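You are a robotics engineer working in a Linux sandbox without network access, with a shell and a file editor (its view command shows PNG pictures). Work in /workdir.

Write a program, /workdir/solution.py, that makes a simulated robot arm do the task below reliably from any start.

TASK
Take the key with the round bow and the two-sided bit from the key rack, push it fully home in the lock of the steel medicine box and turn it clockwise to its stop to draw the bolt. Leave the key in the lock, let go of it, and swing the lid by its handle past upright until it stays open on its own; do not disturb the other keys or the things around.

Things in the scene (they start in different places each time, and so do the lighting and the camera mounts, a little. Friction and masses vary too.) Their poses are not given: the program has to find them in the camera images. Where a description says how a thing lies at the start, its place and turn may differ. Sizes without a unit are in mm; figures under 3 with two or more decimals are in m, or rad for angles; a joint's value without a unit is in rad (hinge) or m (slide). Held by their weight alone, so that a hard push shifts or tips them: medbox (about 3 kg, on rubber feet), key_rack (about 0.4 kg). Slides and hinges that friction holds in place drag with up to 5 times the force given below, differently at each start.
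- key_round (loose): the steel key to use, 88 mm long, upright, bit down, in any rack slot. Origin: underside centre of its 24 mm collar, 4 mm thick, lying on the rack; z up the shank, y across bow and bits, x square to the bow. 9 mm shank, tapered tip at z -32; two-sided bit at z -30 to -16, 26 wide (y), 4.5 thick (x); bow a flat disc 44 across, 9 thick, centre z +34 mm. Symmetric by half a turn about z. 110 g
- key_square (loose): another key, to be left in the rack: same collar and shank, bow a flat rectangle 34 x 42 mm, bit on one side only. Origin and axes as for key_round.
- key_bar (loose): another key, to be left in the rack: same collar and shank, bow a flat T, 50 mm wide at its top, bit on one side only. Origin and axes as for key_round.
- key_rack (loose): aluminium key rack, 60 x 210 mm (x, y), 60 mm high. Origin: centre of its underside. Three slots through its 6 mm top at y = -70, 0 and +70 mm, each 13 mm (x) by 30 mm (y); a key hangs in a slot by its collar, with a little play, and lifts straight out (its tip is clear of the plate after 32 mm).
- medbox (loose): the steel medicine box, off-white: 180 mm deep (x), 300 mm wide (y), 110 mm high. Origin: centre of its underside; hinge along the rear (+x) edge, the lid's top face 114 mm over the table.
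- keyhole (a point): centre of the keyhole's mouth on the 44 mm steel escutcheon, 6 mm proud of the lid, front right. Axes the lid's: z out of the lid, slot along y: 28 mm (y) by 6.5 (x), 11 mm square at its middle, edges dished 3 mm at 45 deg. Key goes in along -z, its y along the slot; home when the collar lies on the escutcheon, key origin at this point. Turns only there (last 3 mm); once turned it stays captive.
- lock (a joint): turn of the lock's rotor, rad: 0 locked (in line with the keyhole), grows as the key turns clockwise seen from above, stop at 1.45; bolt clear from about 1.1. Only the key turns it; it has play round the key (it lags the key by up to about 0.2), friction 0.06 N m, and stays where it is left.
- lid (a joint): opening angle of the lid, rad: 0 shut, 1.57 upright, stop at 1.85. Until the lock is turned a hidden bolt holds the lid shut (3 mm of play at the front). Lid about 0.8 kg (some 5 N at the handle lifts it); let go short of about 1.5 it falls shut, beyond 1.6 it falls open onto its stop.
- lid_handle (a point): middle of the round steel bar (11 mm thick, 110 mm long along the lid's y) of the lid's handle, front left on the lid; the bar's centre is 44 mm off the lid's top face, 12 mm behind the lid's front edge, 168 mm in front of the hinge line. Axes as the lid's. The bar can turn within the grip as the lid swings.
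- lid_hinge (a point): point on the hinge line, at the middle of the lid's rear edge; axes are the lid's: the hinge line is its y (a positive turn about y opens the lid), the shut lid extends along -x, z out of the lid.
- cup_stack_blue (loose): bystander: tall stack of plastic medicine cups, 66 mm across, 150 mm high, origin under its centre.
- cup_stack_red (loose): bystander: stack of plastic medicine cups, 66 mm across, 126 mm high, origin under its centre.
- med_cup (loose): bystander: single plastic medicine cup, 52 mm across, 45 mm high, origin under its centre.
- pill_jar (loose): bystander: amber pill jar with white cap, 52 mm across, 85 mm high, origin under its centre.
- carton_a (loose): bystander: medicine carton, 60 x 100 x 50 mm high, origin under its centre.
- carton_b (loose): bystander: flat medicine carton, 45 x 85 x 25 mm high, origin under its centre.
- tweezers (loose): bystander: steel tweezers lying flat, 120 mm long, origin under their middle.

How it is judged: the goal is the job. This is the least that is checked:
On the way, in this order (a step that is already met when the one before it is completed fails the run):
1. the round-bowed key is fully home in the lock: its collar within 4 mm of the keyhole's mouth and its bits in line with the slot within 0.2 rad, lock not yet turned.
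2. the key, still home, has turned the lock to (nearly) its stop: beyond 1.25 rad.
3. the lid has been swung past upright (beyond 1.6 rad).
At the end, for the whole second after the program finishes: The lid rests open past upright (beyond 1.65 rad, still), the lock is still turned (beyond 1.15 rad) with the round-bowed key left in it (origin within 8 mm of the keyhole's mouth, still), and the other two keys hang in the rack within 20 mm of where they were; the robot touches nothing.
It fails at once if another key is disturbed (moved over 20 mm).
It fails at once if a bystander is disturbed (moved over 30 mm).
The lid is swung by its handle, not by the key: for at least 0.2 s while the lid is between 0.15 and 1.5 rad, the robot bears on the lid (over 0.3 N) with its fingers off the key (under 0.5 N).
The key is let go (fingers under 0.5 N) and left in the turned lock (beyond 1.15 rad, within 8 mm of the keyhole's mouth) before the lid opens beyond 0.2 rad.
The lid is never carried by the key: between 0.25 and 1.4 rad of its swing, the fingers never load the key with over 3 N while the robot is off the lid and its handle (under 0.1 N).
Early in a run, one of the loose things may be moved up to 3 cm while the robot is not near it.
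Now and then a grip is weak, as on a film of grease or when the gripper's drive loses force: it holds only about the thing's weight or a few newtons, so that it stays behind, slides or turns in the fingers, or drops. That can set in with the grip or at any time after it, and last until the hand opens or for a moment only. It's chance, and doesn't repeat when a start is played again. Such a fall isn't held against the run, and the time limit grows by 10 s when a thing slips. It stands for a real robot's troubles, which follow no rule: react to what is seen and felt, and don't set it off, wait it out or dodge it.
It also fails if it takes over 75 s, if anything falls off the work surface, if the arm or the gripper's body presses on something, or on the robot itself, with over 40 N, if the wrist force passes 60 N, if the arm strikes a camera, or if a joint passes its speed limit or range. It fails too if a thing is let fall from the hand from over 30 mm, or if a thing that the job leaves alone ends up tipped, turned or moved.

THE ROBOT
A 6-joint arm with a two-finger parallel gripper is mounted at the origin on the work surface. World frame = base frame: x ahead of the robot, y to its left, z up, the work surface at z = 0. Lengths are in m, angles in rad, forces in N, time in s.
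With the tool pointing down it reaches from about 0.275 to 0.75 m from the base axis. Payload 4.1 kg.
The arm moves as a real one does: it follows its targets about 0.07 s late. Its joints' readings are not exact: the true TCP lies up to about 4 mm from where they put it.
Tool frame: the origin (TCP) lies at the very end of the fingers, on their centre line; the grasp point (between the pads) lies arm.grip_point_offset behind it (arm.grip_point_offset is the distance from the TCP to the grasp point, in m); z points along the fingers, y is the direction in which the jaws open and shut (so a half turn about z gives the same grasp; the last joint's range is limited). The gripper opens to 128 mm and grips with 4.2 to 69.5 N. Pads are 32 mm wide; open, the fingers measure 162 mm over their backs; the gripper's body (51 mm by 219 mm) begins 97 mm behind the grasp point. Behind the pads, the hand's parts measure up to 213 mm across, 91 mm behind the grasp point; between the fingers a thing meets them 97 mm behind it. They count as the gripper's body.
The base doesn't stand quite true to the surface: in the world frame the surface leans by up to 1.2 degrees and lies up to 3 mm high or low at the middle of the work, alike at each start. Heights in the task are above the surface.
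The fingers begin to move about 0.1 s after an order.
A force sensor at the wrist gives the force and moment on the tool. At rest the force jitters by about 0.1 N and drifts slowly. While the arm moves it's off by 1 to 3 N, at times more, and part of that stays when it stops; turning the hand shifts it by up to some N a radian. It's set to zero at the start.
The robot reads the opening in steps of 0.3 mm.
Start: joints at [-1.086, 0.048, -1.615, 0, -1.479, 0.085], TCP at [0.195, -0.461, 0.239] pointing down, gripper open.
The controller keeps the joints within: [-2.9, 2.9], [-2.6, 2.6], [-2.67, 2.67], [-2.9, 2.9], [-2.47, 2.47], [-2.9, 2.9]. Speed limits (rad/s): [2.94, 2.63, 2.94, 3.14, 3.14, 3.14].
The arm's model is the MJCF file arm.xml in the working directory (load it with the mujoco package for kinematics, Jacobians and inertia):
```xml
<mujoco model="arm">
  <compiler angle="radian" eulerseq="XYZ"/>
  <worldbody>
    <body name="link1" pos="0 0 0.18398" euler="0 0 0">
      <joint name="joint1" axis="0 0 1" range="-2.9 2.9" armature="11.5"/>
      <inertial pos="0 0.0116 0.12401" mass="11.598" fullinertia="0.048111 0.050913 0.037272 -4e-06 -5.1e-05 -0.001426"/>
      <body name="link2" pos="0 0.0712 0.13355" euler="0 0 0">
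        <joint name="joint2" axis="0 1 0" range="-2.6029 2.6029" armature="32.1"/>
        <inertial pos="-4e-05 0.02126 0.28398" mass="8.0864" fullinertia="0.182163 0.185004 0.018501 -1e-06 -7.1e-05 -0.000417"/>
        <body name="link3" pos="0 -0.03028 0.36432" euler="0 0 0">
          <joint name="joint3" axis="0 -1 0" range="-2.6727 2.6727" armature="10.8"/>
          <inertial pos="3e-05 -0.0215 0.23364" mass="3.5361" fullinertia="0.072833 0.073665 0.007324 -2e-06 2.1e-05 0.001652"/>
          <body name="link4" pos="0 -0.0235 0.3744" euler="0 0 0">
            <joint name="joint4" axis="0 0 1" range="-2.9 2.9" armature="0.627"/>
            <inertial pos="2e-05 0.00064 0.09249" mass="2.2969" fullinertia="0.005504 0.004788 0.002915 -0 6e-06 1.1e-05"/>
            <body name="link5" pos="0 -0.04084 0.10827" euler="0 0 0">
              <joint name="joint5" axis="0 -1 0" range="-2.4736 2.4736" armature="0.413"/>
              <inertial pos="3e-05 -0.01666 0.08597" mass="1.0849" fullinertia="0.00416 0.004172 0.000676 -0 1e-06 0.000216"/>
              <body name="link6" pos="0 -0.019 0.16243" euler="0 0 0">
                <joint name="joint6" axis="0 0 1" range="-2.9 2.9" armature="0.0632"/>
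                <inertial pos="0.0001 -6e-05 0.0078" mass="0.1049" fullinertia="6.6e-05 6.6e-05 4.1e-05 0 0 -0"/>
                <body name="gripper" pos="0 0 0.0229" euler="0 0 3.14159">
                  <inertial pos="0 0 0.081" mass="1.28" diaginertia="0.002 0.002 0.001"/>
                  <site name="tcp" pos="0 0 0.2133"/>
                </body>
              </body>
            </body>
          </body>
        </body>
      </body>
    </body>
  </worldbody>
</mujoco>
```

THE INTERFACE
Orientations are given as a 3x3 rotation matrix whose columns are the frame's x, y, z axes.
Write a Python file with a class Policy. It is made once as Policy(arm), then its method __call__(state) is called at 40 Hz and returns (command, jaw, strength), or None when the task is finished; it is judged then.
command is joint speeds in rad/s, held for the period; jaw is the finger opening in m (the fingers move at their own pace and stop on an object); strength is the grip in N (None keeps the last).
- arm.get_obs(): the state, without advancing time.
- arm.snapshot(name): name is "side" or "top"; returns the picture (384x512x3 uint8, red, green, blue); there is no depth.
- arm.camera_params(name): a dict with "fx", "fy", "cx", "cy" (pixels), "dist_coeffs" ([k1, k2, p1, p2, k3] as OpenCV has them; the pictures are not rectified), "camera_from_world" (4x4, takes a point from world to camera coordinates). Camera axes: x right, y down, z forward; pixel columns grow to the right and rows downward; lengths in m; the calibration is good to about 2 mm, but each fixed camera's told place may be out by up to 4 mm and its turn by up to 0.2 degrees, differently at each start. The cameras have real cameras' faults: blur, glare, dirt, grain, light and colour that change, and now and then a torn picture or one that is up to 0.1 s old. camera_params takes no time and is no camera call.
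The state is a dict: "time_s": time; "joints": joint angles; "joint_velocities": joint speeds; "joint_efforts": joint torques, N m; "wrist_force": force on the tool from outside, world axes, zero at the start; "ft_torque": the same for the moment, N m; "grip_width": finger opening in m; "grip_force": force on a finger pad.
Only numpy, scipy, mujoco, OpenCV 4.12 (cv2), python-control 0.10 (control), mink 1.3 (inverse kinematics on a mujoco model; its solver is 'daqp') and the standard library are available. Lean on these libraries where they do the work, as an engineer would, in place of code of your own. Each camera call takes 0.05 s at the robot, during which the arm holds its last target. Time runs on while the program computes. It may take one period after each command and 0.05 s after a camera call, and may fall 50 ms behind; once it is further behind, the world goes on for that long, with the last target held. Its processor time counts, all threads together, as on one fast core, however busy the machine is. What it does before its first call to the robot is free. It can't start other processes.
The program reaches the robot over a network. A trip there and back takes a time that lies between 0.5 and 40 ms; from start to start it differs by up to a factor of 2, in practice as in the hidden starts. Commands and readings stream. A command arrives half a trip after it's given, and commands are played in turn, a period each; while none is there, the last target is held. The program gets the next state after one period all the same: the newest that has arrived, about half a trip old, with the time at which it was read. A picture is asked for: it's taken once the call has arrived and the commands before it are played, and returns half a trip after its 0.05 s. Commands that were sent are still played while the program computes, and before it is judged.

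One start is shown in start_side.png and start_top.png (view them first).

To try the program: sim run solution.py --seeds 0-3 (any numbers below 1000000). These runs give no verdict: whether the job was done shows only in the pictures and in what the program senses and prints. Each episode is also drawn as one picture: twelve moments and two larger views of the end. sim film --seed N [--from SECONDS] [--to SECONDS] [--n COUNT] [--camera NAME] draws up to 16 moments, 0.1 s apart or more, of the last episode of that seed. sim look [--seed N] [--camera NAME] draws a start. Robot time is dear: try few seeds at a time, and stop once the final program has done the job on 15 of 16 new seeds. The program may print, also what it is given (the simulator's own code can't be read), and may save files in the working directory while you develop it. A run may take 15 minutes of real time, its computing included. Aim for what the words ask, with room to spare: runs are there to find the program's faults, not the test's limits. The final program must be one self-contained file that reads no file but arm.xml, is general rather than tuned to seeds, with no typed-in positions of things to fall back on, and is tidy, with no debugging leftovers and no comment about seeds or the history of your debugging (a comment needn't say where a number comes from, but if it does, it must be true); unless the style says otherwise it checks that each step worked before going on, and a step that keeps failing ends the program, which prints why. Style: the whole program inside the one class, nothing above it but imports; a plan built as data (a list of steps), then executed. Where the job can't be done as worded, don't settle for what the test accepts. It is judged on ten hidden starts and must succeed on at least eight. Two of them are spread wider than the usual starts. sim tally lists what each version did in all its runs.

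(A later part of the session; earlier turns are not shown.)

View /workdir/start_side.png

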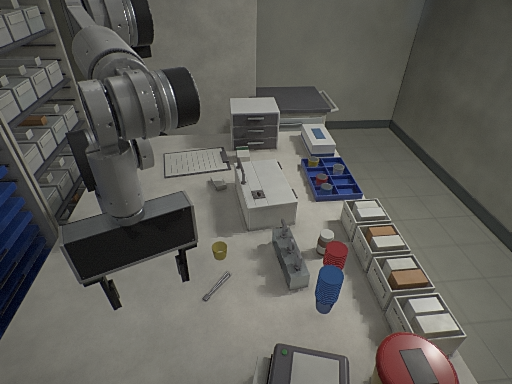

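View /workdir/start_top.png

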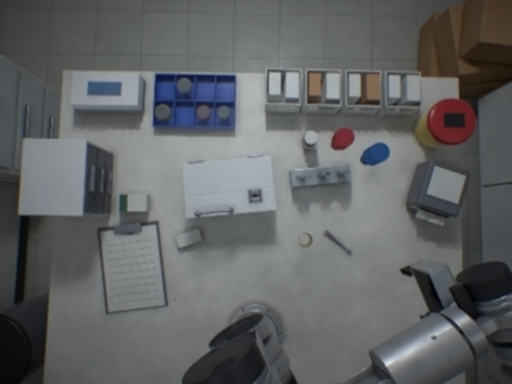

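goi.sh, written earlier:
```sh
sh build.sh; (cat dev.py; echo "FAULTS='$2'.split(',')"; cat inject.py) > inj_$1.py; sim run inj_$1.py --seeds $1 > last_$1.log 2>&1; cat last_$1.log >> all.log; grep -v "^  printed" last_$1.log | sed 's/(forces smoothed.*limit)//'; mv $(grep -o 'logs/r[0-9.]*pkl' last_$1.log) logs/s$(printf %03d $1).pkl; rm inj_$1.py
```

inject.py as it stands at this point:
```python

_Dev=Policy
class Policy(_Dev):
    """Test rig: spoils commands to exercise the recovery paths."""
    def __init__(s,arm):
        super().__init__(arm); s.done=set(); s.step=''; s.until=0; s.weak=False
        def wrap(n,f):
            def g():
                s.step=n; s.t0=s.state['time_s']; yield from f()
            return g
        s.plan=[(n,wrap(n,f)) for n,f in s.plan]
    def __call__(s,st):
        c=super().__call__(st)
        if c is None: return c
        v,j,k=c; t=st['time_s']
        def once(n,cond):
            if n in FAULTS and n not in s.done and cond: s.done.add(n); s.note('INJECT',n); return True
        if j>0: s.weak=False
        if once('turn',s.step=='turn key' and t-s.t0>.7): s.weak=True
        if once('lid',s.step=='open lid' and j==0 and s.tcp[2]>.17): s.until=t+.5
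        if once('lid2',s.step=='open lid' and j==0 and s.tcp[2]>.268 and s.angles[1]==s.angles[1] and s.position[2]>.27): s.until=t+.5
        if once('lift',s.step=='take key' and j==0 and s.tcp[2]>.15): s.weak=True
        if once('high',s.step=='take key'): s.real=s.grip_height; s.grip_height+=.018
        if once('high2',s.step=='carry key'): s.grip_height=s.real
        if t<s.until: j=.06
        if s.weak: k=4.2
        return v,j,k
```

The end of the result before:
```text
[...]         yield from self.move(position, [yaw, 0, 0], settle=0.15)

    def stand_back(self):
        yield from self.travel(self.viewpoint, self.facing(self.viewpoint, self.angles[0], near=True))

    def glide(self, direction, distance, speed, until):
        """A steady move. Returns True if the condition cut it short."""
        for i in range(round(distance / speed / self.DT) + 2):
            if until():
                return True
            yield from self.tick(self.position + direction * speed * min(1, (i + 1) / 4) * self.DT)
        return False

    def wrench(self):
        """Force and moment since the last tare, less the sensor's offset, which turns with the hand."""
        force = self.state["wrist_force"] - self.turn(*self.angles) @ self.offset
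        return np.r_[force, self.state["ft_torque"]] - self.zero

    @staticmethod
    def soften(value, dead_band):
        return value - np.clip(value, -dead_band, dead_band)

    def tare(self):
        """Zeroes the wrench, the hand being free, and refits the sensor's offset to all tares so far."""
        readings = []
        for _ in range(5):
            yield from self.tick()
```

```bash
cd /workdir; sed -i "s/^        if once('high',/        if once('carry',s.step=='carry key' and t-s.t0>.8): s.weak=True\n&/" inject.py; sh goi.sh 103 carry; sh goi.sh 107 lift
```

```text
seed 103: ran (46.56 s, 0.55 s of it while the program computed)
  peaks : {'wrist_N': 14.78, 'joint_speed': 0.59}
    0.0 s, survey: done
      3.1 track rack 0.71 [0. 0. 0.]
      10.8 feel -0.07 [ 444.12 -379.    110.48] 12.445263690401427 8.035267932898343
    10.8 s, identify key: done
      14.8 bias [ 2.11 -2.62  0.  ]
    16.8 s, take key: done
      16.8 track box 0.79 [-13.64 -10.95   0.  ]
      17.6 INJECT carry
      17.6 WEAK 4.203132390975952
    18.6 s, carry key: done
      20.8 spot [ 0.74  0.03 -1.83] 0.0 [-0.53 -1.07  8.65 -0.28  0.22  0.  ]
      22.0 spot [-4.26  0.1  -0.75] 0.0 [-0.84  0.3   8.77  0.05  0.24 -0.01]
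      25.7 spot [  1.37  -6.18 -33.07] 7.763235828517345e-05 [-1.53  0.05  8.78 -0.05  0.4  -0.  ]
      25.7 keyhole [ 2.83 -6.73 -1.07] [ 2.11 -2.62  0.  ]
    25.7 s, insert key: done
      33.4 turned 1.6364504026233162 [ 1.04 -2.97  5.01 -0.76 -0.46  0.69] 0.00865
    33.6 s, turn key: done
    34.8 s, release key: done
      38.9 handle [0.62 0.49 0.1 ] 0.0
      43.4 lid 1.81 [1.73 1.99 5.98] [-0.92  0.48 -0.87  0.09  0.47  0.07] 0.01038 [ 0.43  0.66 -0.81 -0.   -1.67 -1.28]
      44.9 track box 0.15 [ -29.66  -21.48 -120.  ]
    44.9 s, open lid: done
      44.9 track rack 0.6 [-1.48  0.27  0.  ]
    logs/r1799216709.688231.pkl {'box': array([508.75, 189.9 , 136.  ]), 'rack': array([ 460.52, -310.61, -178.  ])} [-0.07, 0.07, 0.0]
seed 103 drawn, picture: /workdir/pics/film_63_103.png
1 run
seed 107: ran (49.18 s, 0.54 s of it while the program computed)
  peaks : {'wrist_N': 18.27, 'joint_speed': 0.6}
    0.0 s, survey: done
      3.3 track rack 0.8 [0. 0. 0.]
      11.8 feel -0.07 [ 494.51 -401.82  110.68] 4.019268758515422 19.23269098476922
    11.8 s, identify key: done
      15.5 bias [0.52 7.14 0.  ]
      16.3 caught [ 0.   0.  11.8] [ 0.22 -0.08 -3.95 -0.03 -0.03  0.  ]
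      18.2 INJECT lift
      18.3 WEAK 4.201268702745438
    21.3 s, take key: the key slipped or stuck on its way out of the rack
      24.9 bias [0.52 7.14 0.  ]
    26.9 s, take key: done
      26.9 track box 0.63 [-11.73 -23.47   0.  ]
    28.3 s, carry key: done
      33.6 spot [  2.62   1.77 -32.27] 0.00316230905774309 [-0.18 -0.42  8.64 -0.16  0.02  0.  ]
      33.6 keyhole [ 2.63  4.11 -0.27] [0.52 7.14 0.  ]
    33.6 s, insert key: done
      36.1 turned 1.62891653216412 [-0.07  1.42  2.87  0.28  0.22  0.66] 0.00865
    36.3 s, turn key: done
    37.4 s, release key: done
      41.5 handle [-0.71  0.17 -0.33] 0.0
      46.0 lid 1.81 [-0.81  3.51  4.95] [-0.83  0.58 -0.94  0.33  0.38  0.3 ] 0.01038 [ 0.14  0.64 -0.84 -0.   -1.66 -1.51]
      47.5 track box 0.15 [ -8.   -29.87  60.  ]
    47.5 s, open lid: done
      47.5 track rack 0.72 [-1.5  -0.02  0.  ]
    logs/r1799216776.496446.pkl {'box': array([544.54,  -0.3 ,  77.  ]), 'rack': array([ 497.67, -332.32,   12.  ])} [-0.07, 0.07, 0.0]
seed 107 drawn, picture: /workdir/pics/film_64_107.png
1 run
```

```bash
cd /workdir; sim run solution.py --seeds 200-207 > f1.log 2>&1; sim run solution.py --seeds 208-215 > f2.log 2>&1; cat f1.log f2.log | grep -v "^  printed" | sed 's/(forces smoothed.*limit)//' | grep -Ev "(survey|take key|carry key|release key|turn key): done"
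```

```text
seed 200: ran (37.62 s, 0.36 s of it while the program computed)
  peaks : {'wrist_N': 18.59, 'joint_speed': 0.57}
    10.7 s, identify key: done
    22.4 s, insert key: done
    36.2 s, open lid: done
seed 201: ran (39.79 s, 0.34 s of it while the program computed)
  peaks : {'wrist_N': 17.71, 'joint_speed': 0.56}
    10.9 s, identify key: done
    24.4 s, insert key: done
    38.3 s, open lid: done
seed 202: ran (41.18 s, 0.37 s of it while the program computed)
  peaks : {'wrist_N': 18.55, 'joint_speed': 0.57}
    11.3 s, identify key: done
    25.8 s, insert key: done
    39.7 s, open lid: done
seed 203: ran (53.7 s, 0.4 s of it while the program computed)
  peaks : {'wrist_N': 16.98, 'joint_speed': 0.64}
    15.3 s, identify key: done
    19.7 s, take key: the key slipped or stuck on its way out of the rack
    25.8 s, take key: the key slipped or stuck on its way out of the rack
    38.4 s, insert key: done
    52.2 s, open lid: done
seed 204: ran (39.88 s, 0.43 s of it while the program computed)
  peaks : {'wrist_N': 16.73, 'joint_speed': 0.58}
    11.2 s, identify key: done
    24.6 s, insert key: done
    38.4 s, open lid: done
seed 205: ran (41.09 s, 0.39 s of it while the program computed)
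  peaks : {'wrist_N': 20.07, 'joint_speed': 0.55}
    10.7 s, identify key: done
    25.8 s, insert key: done
    39.6 s, open lid: done
seed 206: ran (39.34 s, 0.42 s of it while the program computed)
  peaks : {'wrist_N': 17.73, 'joint_speed': 0.62}
    11.0 s, identify key: done
    24.0 s, insert key: done
    37.9 s, open lid: done
seed 207: ran (38.38 s, 0.33 s of it while the program computed)
  peaks : {'wrist_N': 16.86, 'joint_speed': 0.58}
    10.4 s, identify key: done
    23.1 s, insert key: done
    36.9 s, open lid: done
seed 200 drawn, picture: /workdir/pics/film_72_200.png
seed 201 drawn, picture: /workdir/pics/film_72_201.png
seed 202 drawn, picture: /workdir/pics/film_72_202.png
seed 203 drawn, picture: /workdir/pics/film_72_203.png
seed 204 drawn, picture: /workdir/pics/film_72_204.png
seed 205 drawn, picture: /workdir/pics/film_72_205.png
seed 206 drawn, picture: /workdir/pics/film_72_206.png
seed 207 drawn, picture: /workdir/pics/film_72_207.png
8 run
seed 208: ran (42.78 s, 0.39 s of it while the program computed)
  peaks : {'wrist_N': 18.02, 'joint_speed': 0.61}
    15.6 s, identify key: done
    27.4 s, insert key: done
    41.3 s, open lid: done
seed 209: ran (38.31 s, 0.38 s of it while the program computed)
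  peaks : {'wrist_N': 18.26, 'joint_speed': 0.56}
    11.1 s, identify key: done
    22.9 s, insert key: done
    36.9 s, open lid: done
seed 210: ran (42.43 s, 0.35 s of it while the program computed)
  peaks : {'wrist_N': 18.32, 'joint_speed': 0.55}
    10.7 s, identify key: done
    15.1 s, take key: the key slipped or stuck on its way out of the rack
    27.2 s, insert key: done
    41.0 s, open lid: done
seed 211: ran (43.91 s, 0.39 s of it while the program computed)
  peaks : {'wrist_N': 28.91, 'joint_speed': 0.58}
    10.8 s, identify key: done
    16.5 s, take key: the key slipped or stuck on its way out of the rack
    28.5 s, insert key: done
    42.5 s, open lid: done
seed 212: ran (39.19 s, 0.37 s of it while the program computed)
  peaks : {'wrist_N': 20.0, 'joint_speed': 0.57}
    11.0 s, identify key: done
    23.9 s, insert key: done
    37.7 s, open lid: done
seed 213: ran (42.42 s, 0.41 s of it while the program computed)
  peaks : {'wrist_N': 16.91, 'joint_speed': 0.6}
    11.0 s, identify key: done
    27.1 s, insert key: done
    41.0 s, open lid: done
seed 214: ran (37.89 s, 0.44 s of it while the program computed)
  peaks : {'wrist_N': 19.84, 'joint_speed': 0.56}
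    10.9 s, identify key: done
    22.6 s, insert key: done
    36.4 s, open lid: done
seed 215: ran (43.33 s, 0.35 s of it while the program computed)
  peaks : {'wrist_N': 18.43, 'joint_speed': 0.56}
    15.3 s, identify key: done
    28.0 s, insert key: done
    41.9 s, open lid: done
seed 208 drawn, picture: /workdir/pics/film_80_208.png
seed 209 drawn, picture: /workdir/pics/film_80_209.png
seed 210 drawn, picture: /workdir/pics/film_80_210.png
seed 211 drawn, picture: /workdir/pics/film_80_211.png
seed 212 drawn, picture: /workdir/pics/film_80_212.png
seed 213 drawn, picture: /workdir/pics/film_80_213.png
seed 214 drawn, picture: /workdir/pics/film_80_214.png
seed 215 drawn, picture: /workdir/pics/film_80_215.png
8 run
```

```bash
cd /workdir; python - <<'E'
import cv2,numpy as np,glob
for k,seeds in enumerate((range(200,208),range(208,216))):
    T=[]
    for s in seeds:
        im=cv2.imread(glob.glob(f'pics/film_*_{s}.png')[0]); e=im[675:]
        a=e[50:300,150:520]; b=e[110:410,830:1110]
        t=np.hstack([cv2.resize(a,(562,380),interpolation=cv2.INTER_CUBIC),cv2.resize(b,(355,380),interpolation=cv2.INTER_CUBIC)])
        t=np.clip(t*(130/t.mean()),0,255).astype('u1'); T.append(cv2.putText(t,str(s),(5,25),0,.8,(0,255,255),2))
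    cv2.imwrite(f'end{k}.png',np.vstack([np.hstack(T[i:i+2]) for i in range(0,8,2)]))
E
sim film --seed 211 --from 14.8 --to 20 --n 8; sim tally solution.py | tail -25; grep -nE "note|seed|debug" solution.py
```

View /workdir/end0.png

View /workdir/end1.png

```text
picture: /workdir/pics/part_2_211.png
versions 1-2: 26 runs
version 3, exp.py: 1 runs, on seeds 5; peak wrist force 17 N, highest fall 0 mm, largest shift of a thing to be left alone 1 mm
version 4, dev.py: 2 runs, on seeds 0-1; peak wrist force 46 N, highest fall 0 mm, largest shift of a thing to be left alone 7 mm
version 5, dev.py: 2 runs, on seeds 0-1; peak wrist force 18 N, highest fall 0 mm, largest shift of a thing to be left alone 4 mm
version 6, dev.py: 8 runs, on seeds 2-9; peak wrist force 19 N, highest fall 0 mm, largest shift of a thing to be left alone 11 mm
version 7, dev.py: 8 runs, on seeds 8-15; peak wrist force 55 N, highest fall 0 mm, largest shift of a thing to be left alone 2 mm
version 8, inj_14.py: 1 runs, on seeds 14; peak wrist force 18 N, highest fall 10 mm, largest shift of a thing to be left alone 1 mm
version 9, inj_16.py: 1 runs, on seeds 16; peak wrist force 31 N, highest fall 49 mm, largest shift of a thing to be left alone 2 mm
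version 10, inj_17.py: 1 runs, on seeds 17; peak wrist force 16 N, highest fall 0 mm, largest shift of a thing to be left alone 3 mm
version 11, dev.py: 12 runs, on seeds 100-111; peak wrist force 20 N, highest fall 0 mm, largest shift of a thing to be left alone 3 mm
version 12, inj_103.py: 1 runs, on seeds 103; peak wrist force 15 N, highest fall 0 mm, largest shift of a thing to be left alone 2 mm
version 13, inj_107.py: 1 runs, on seeds 107; peak wrist force 18 N, highest fall 0 mm, largest shift of a thing to be left alone 2 mm
version 14, solution.py as it stands: 16 runs, on seeds 200-215; peak wrist force 29 N, highest fall 0 mm, largest shift of a thing to be left alone 3 mm
```

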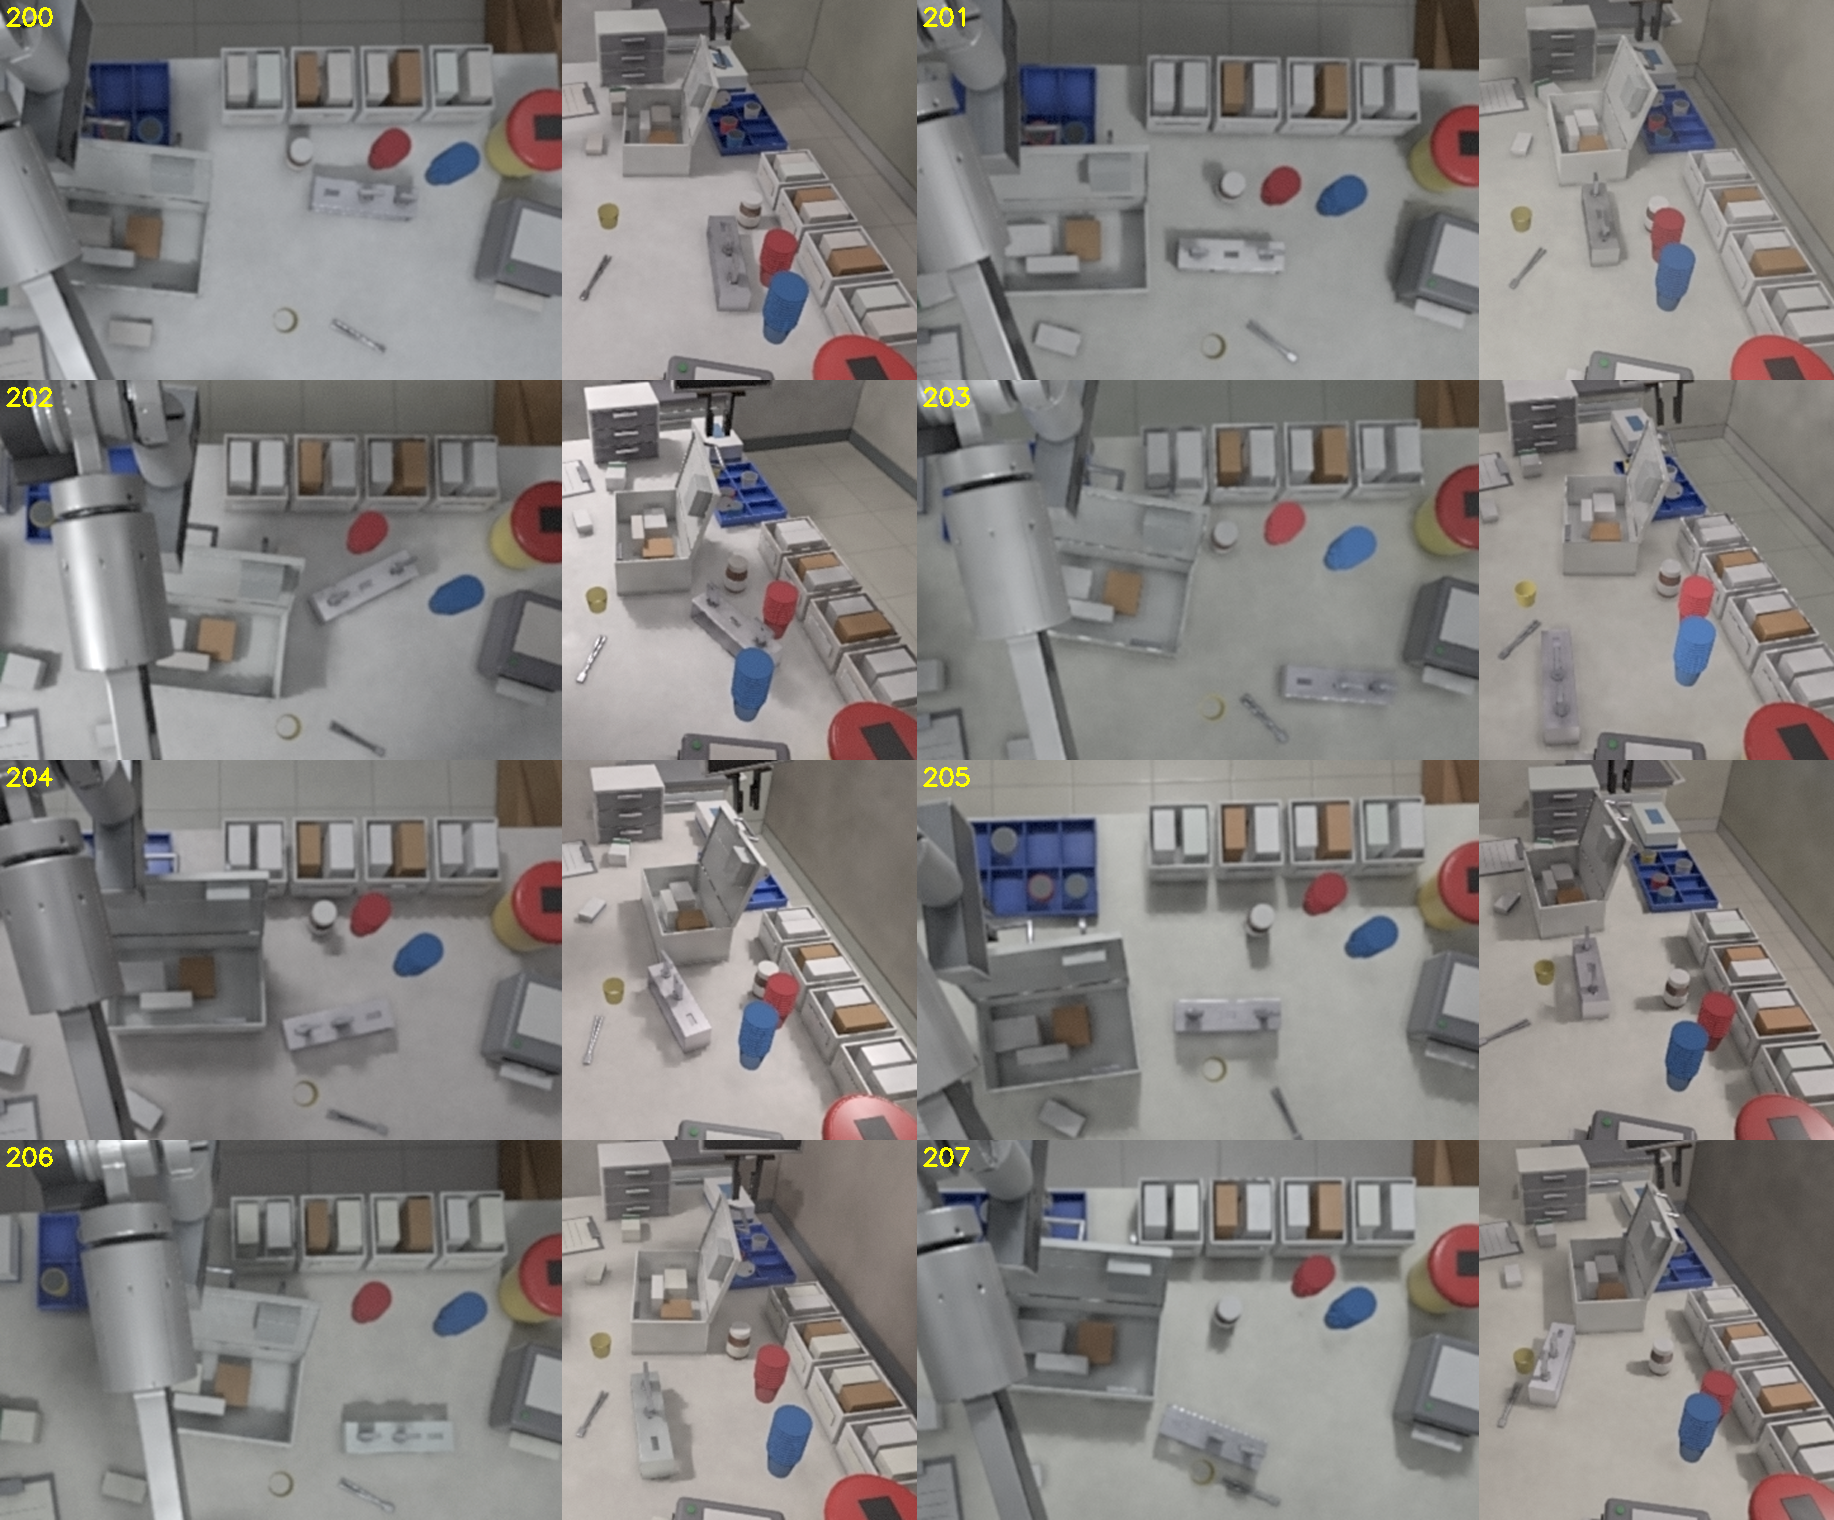

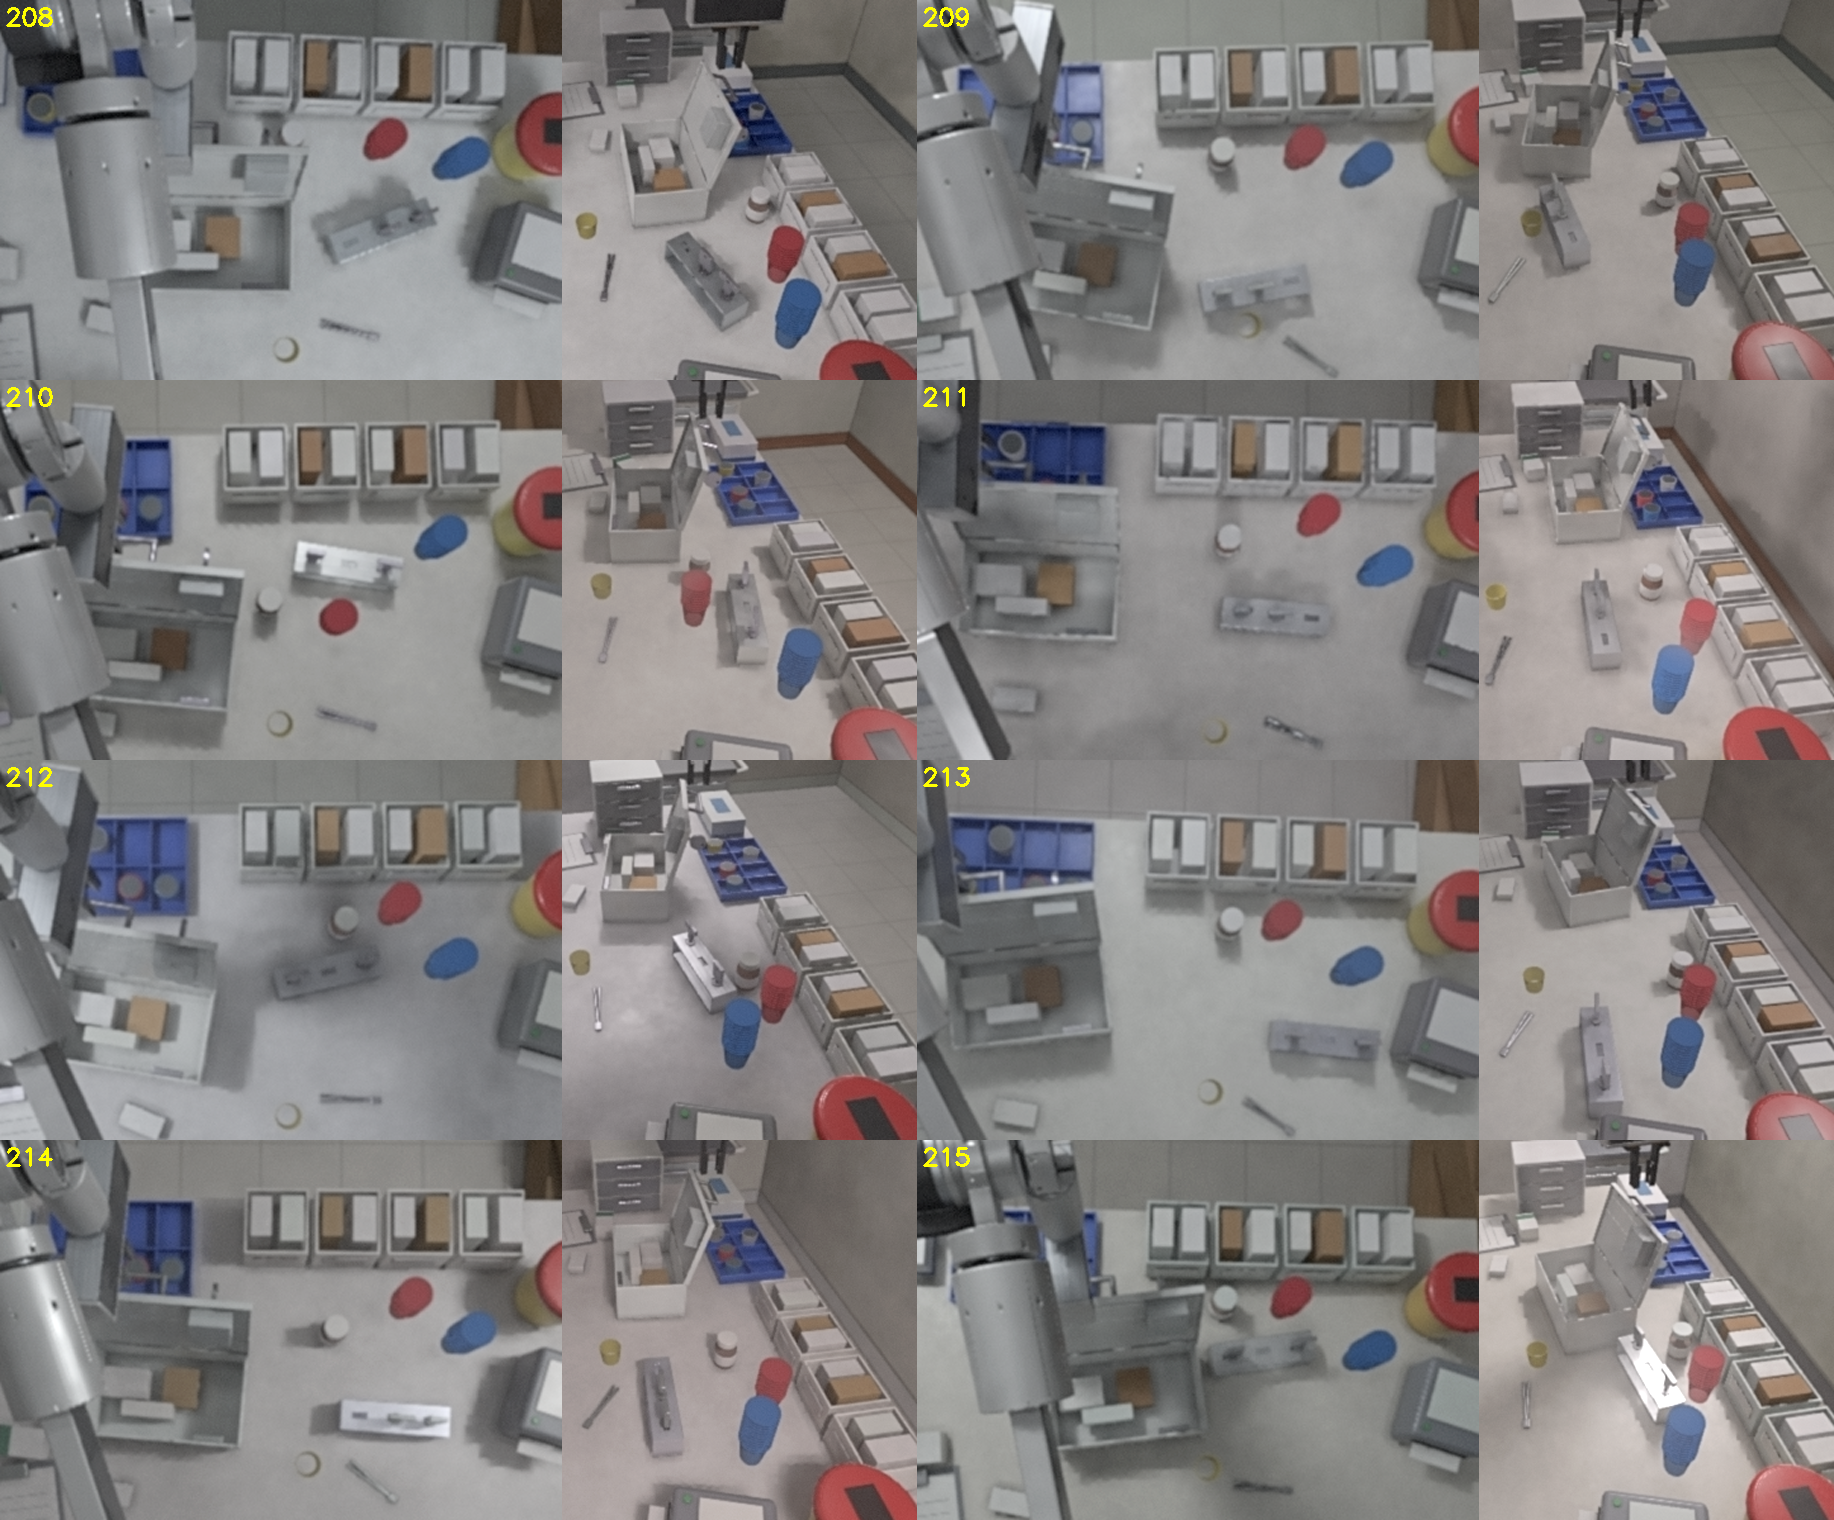

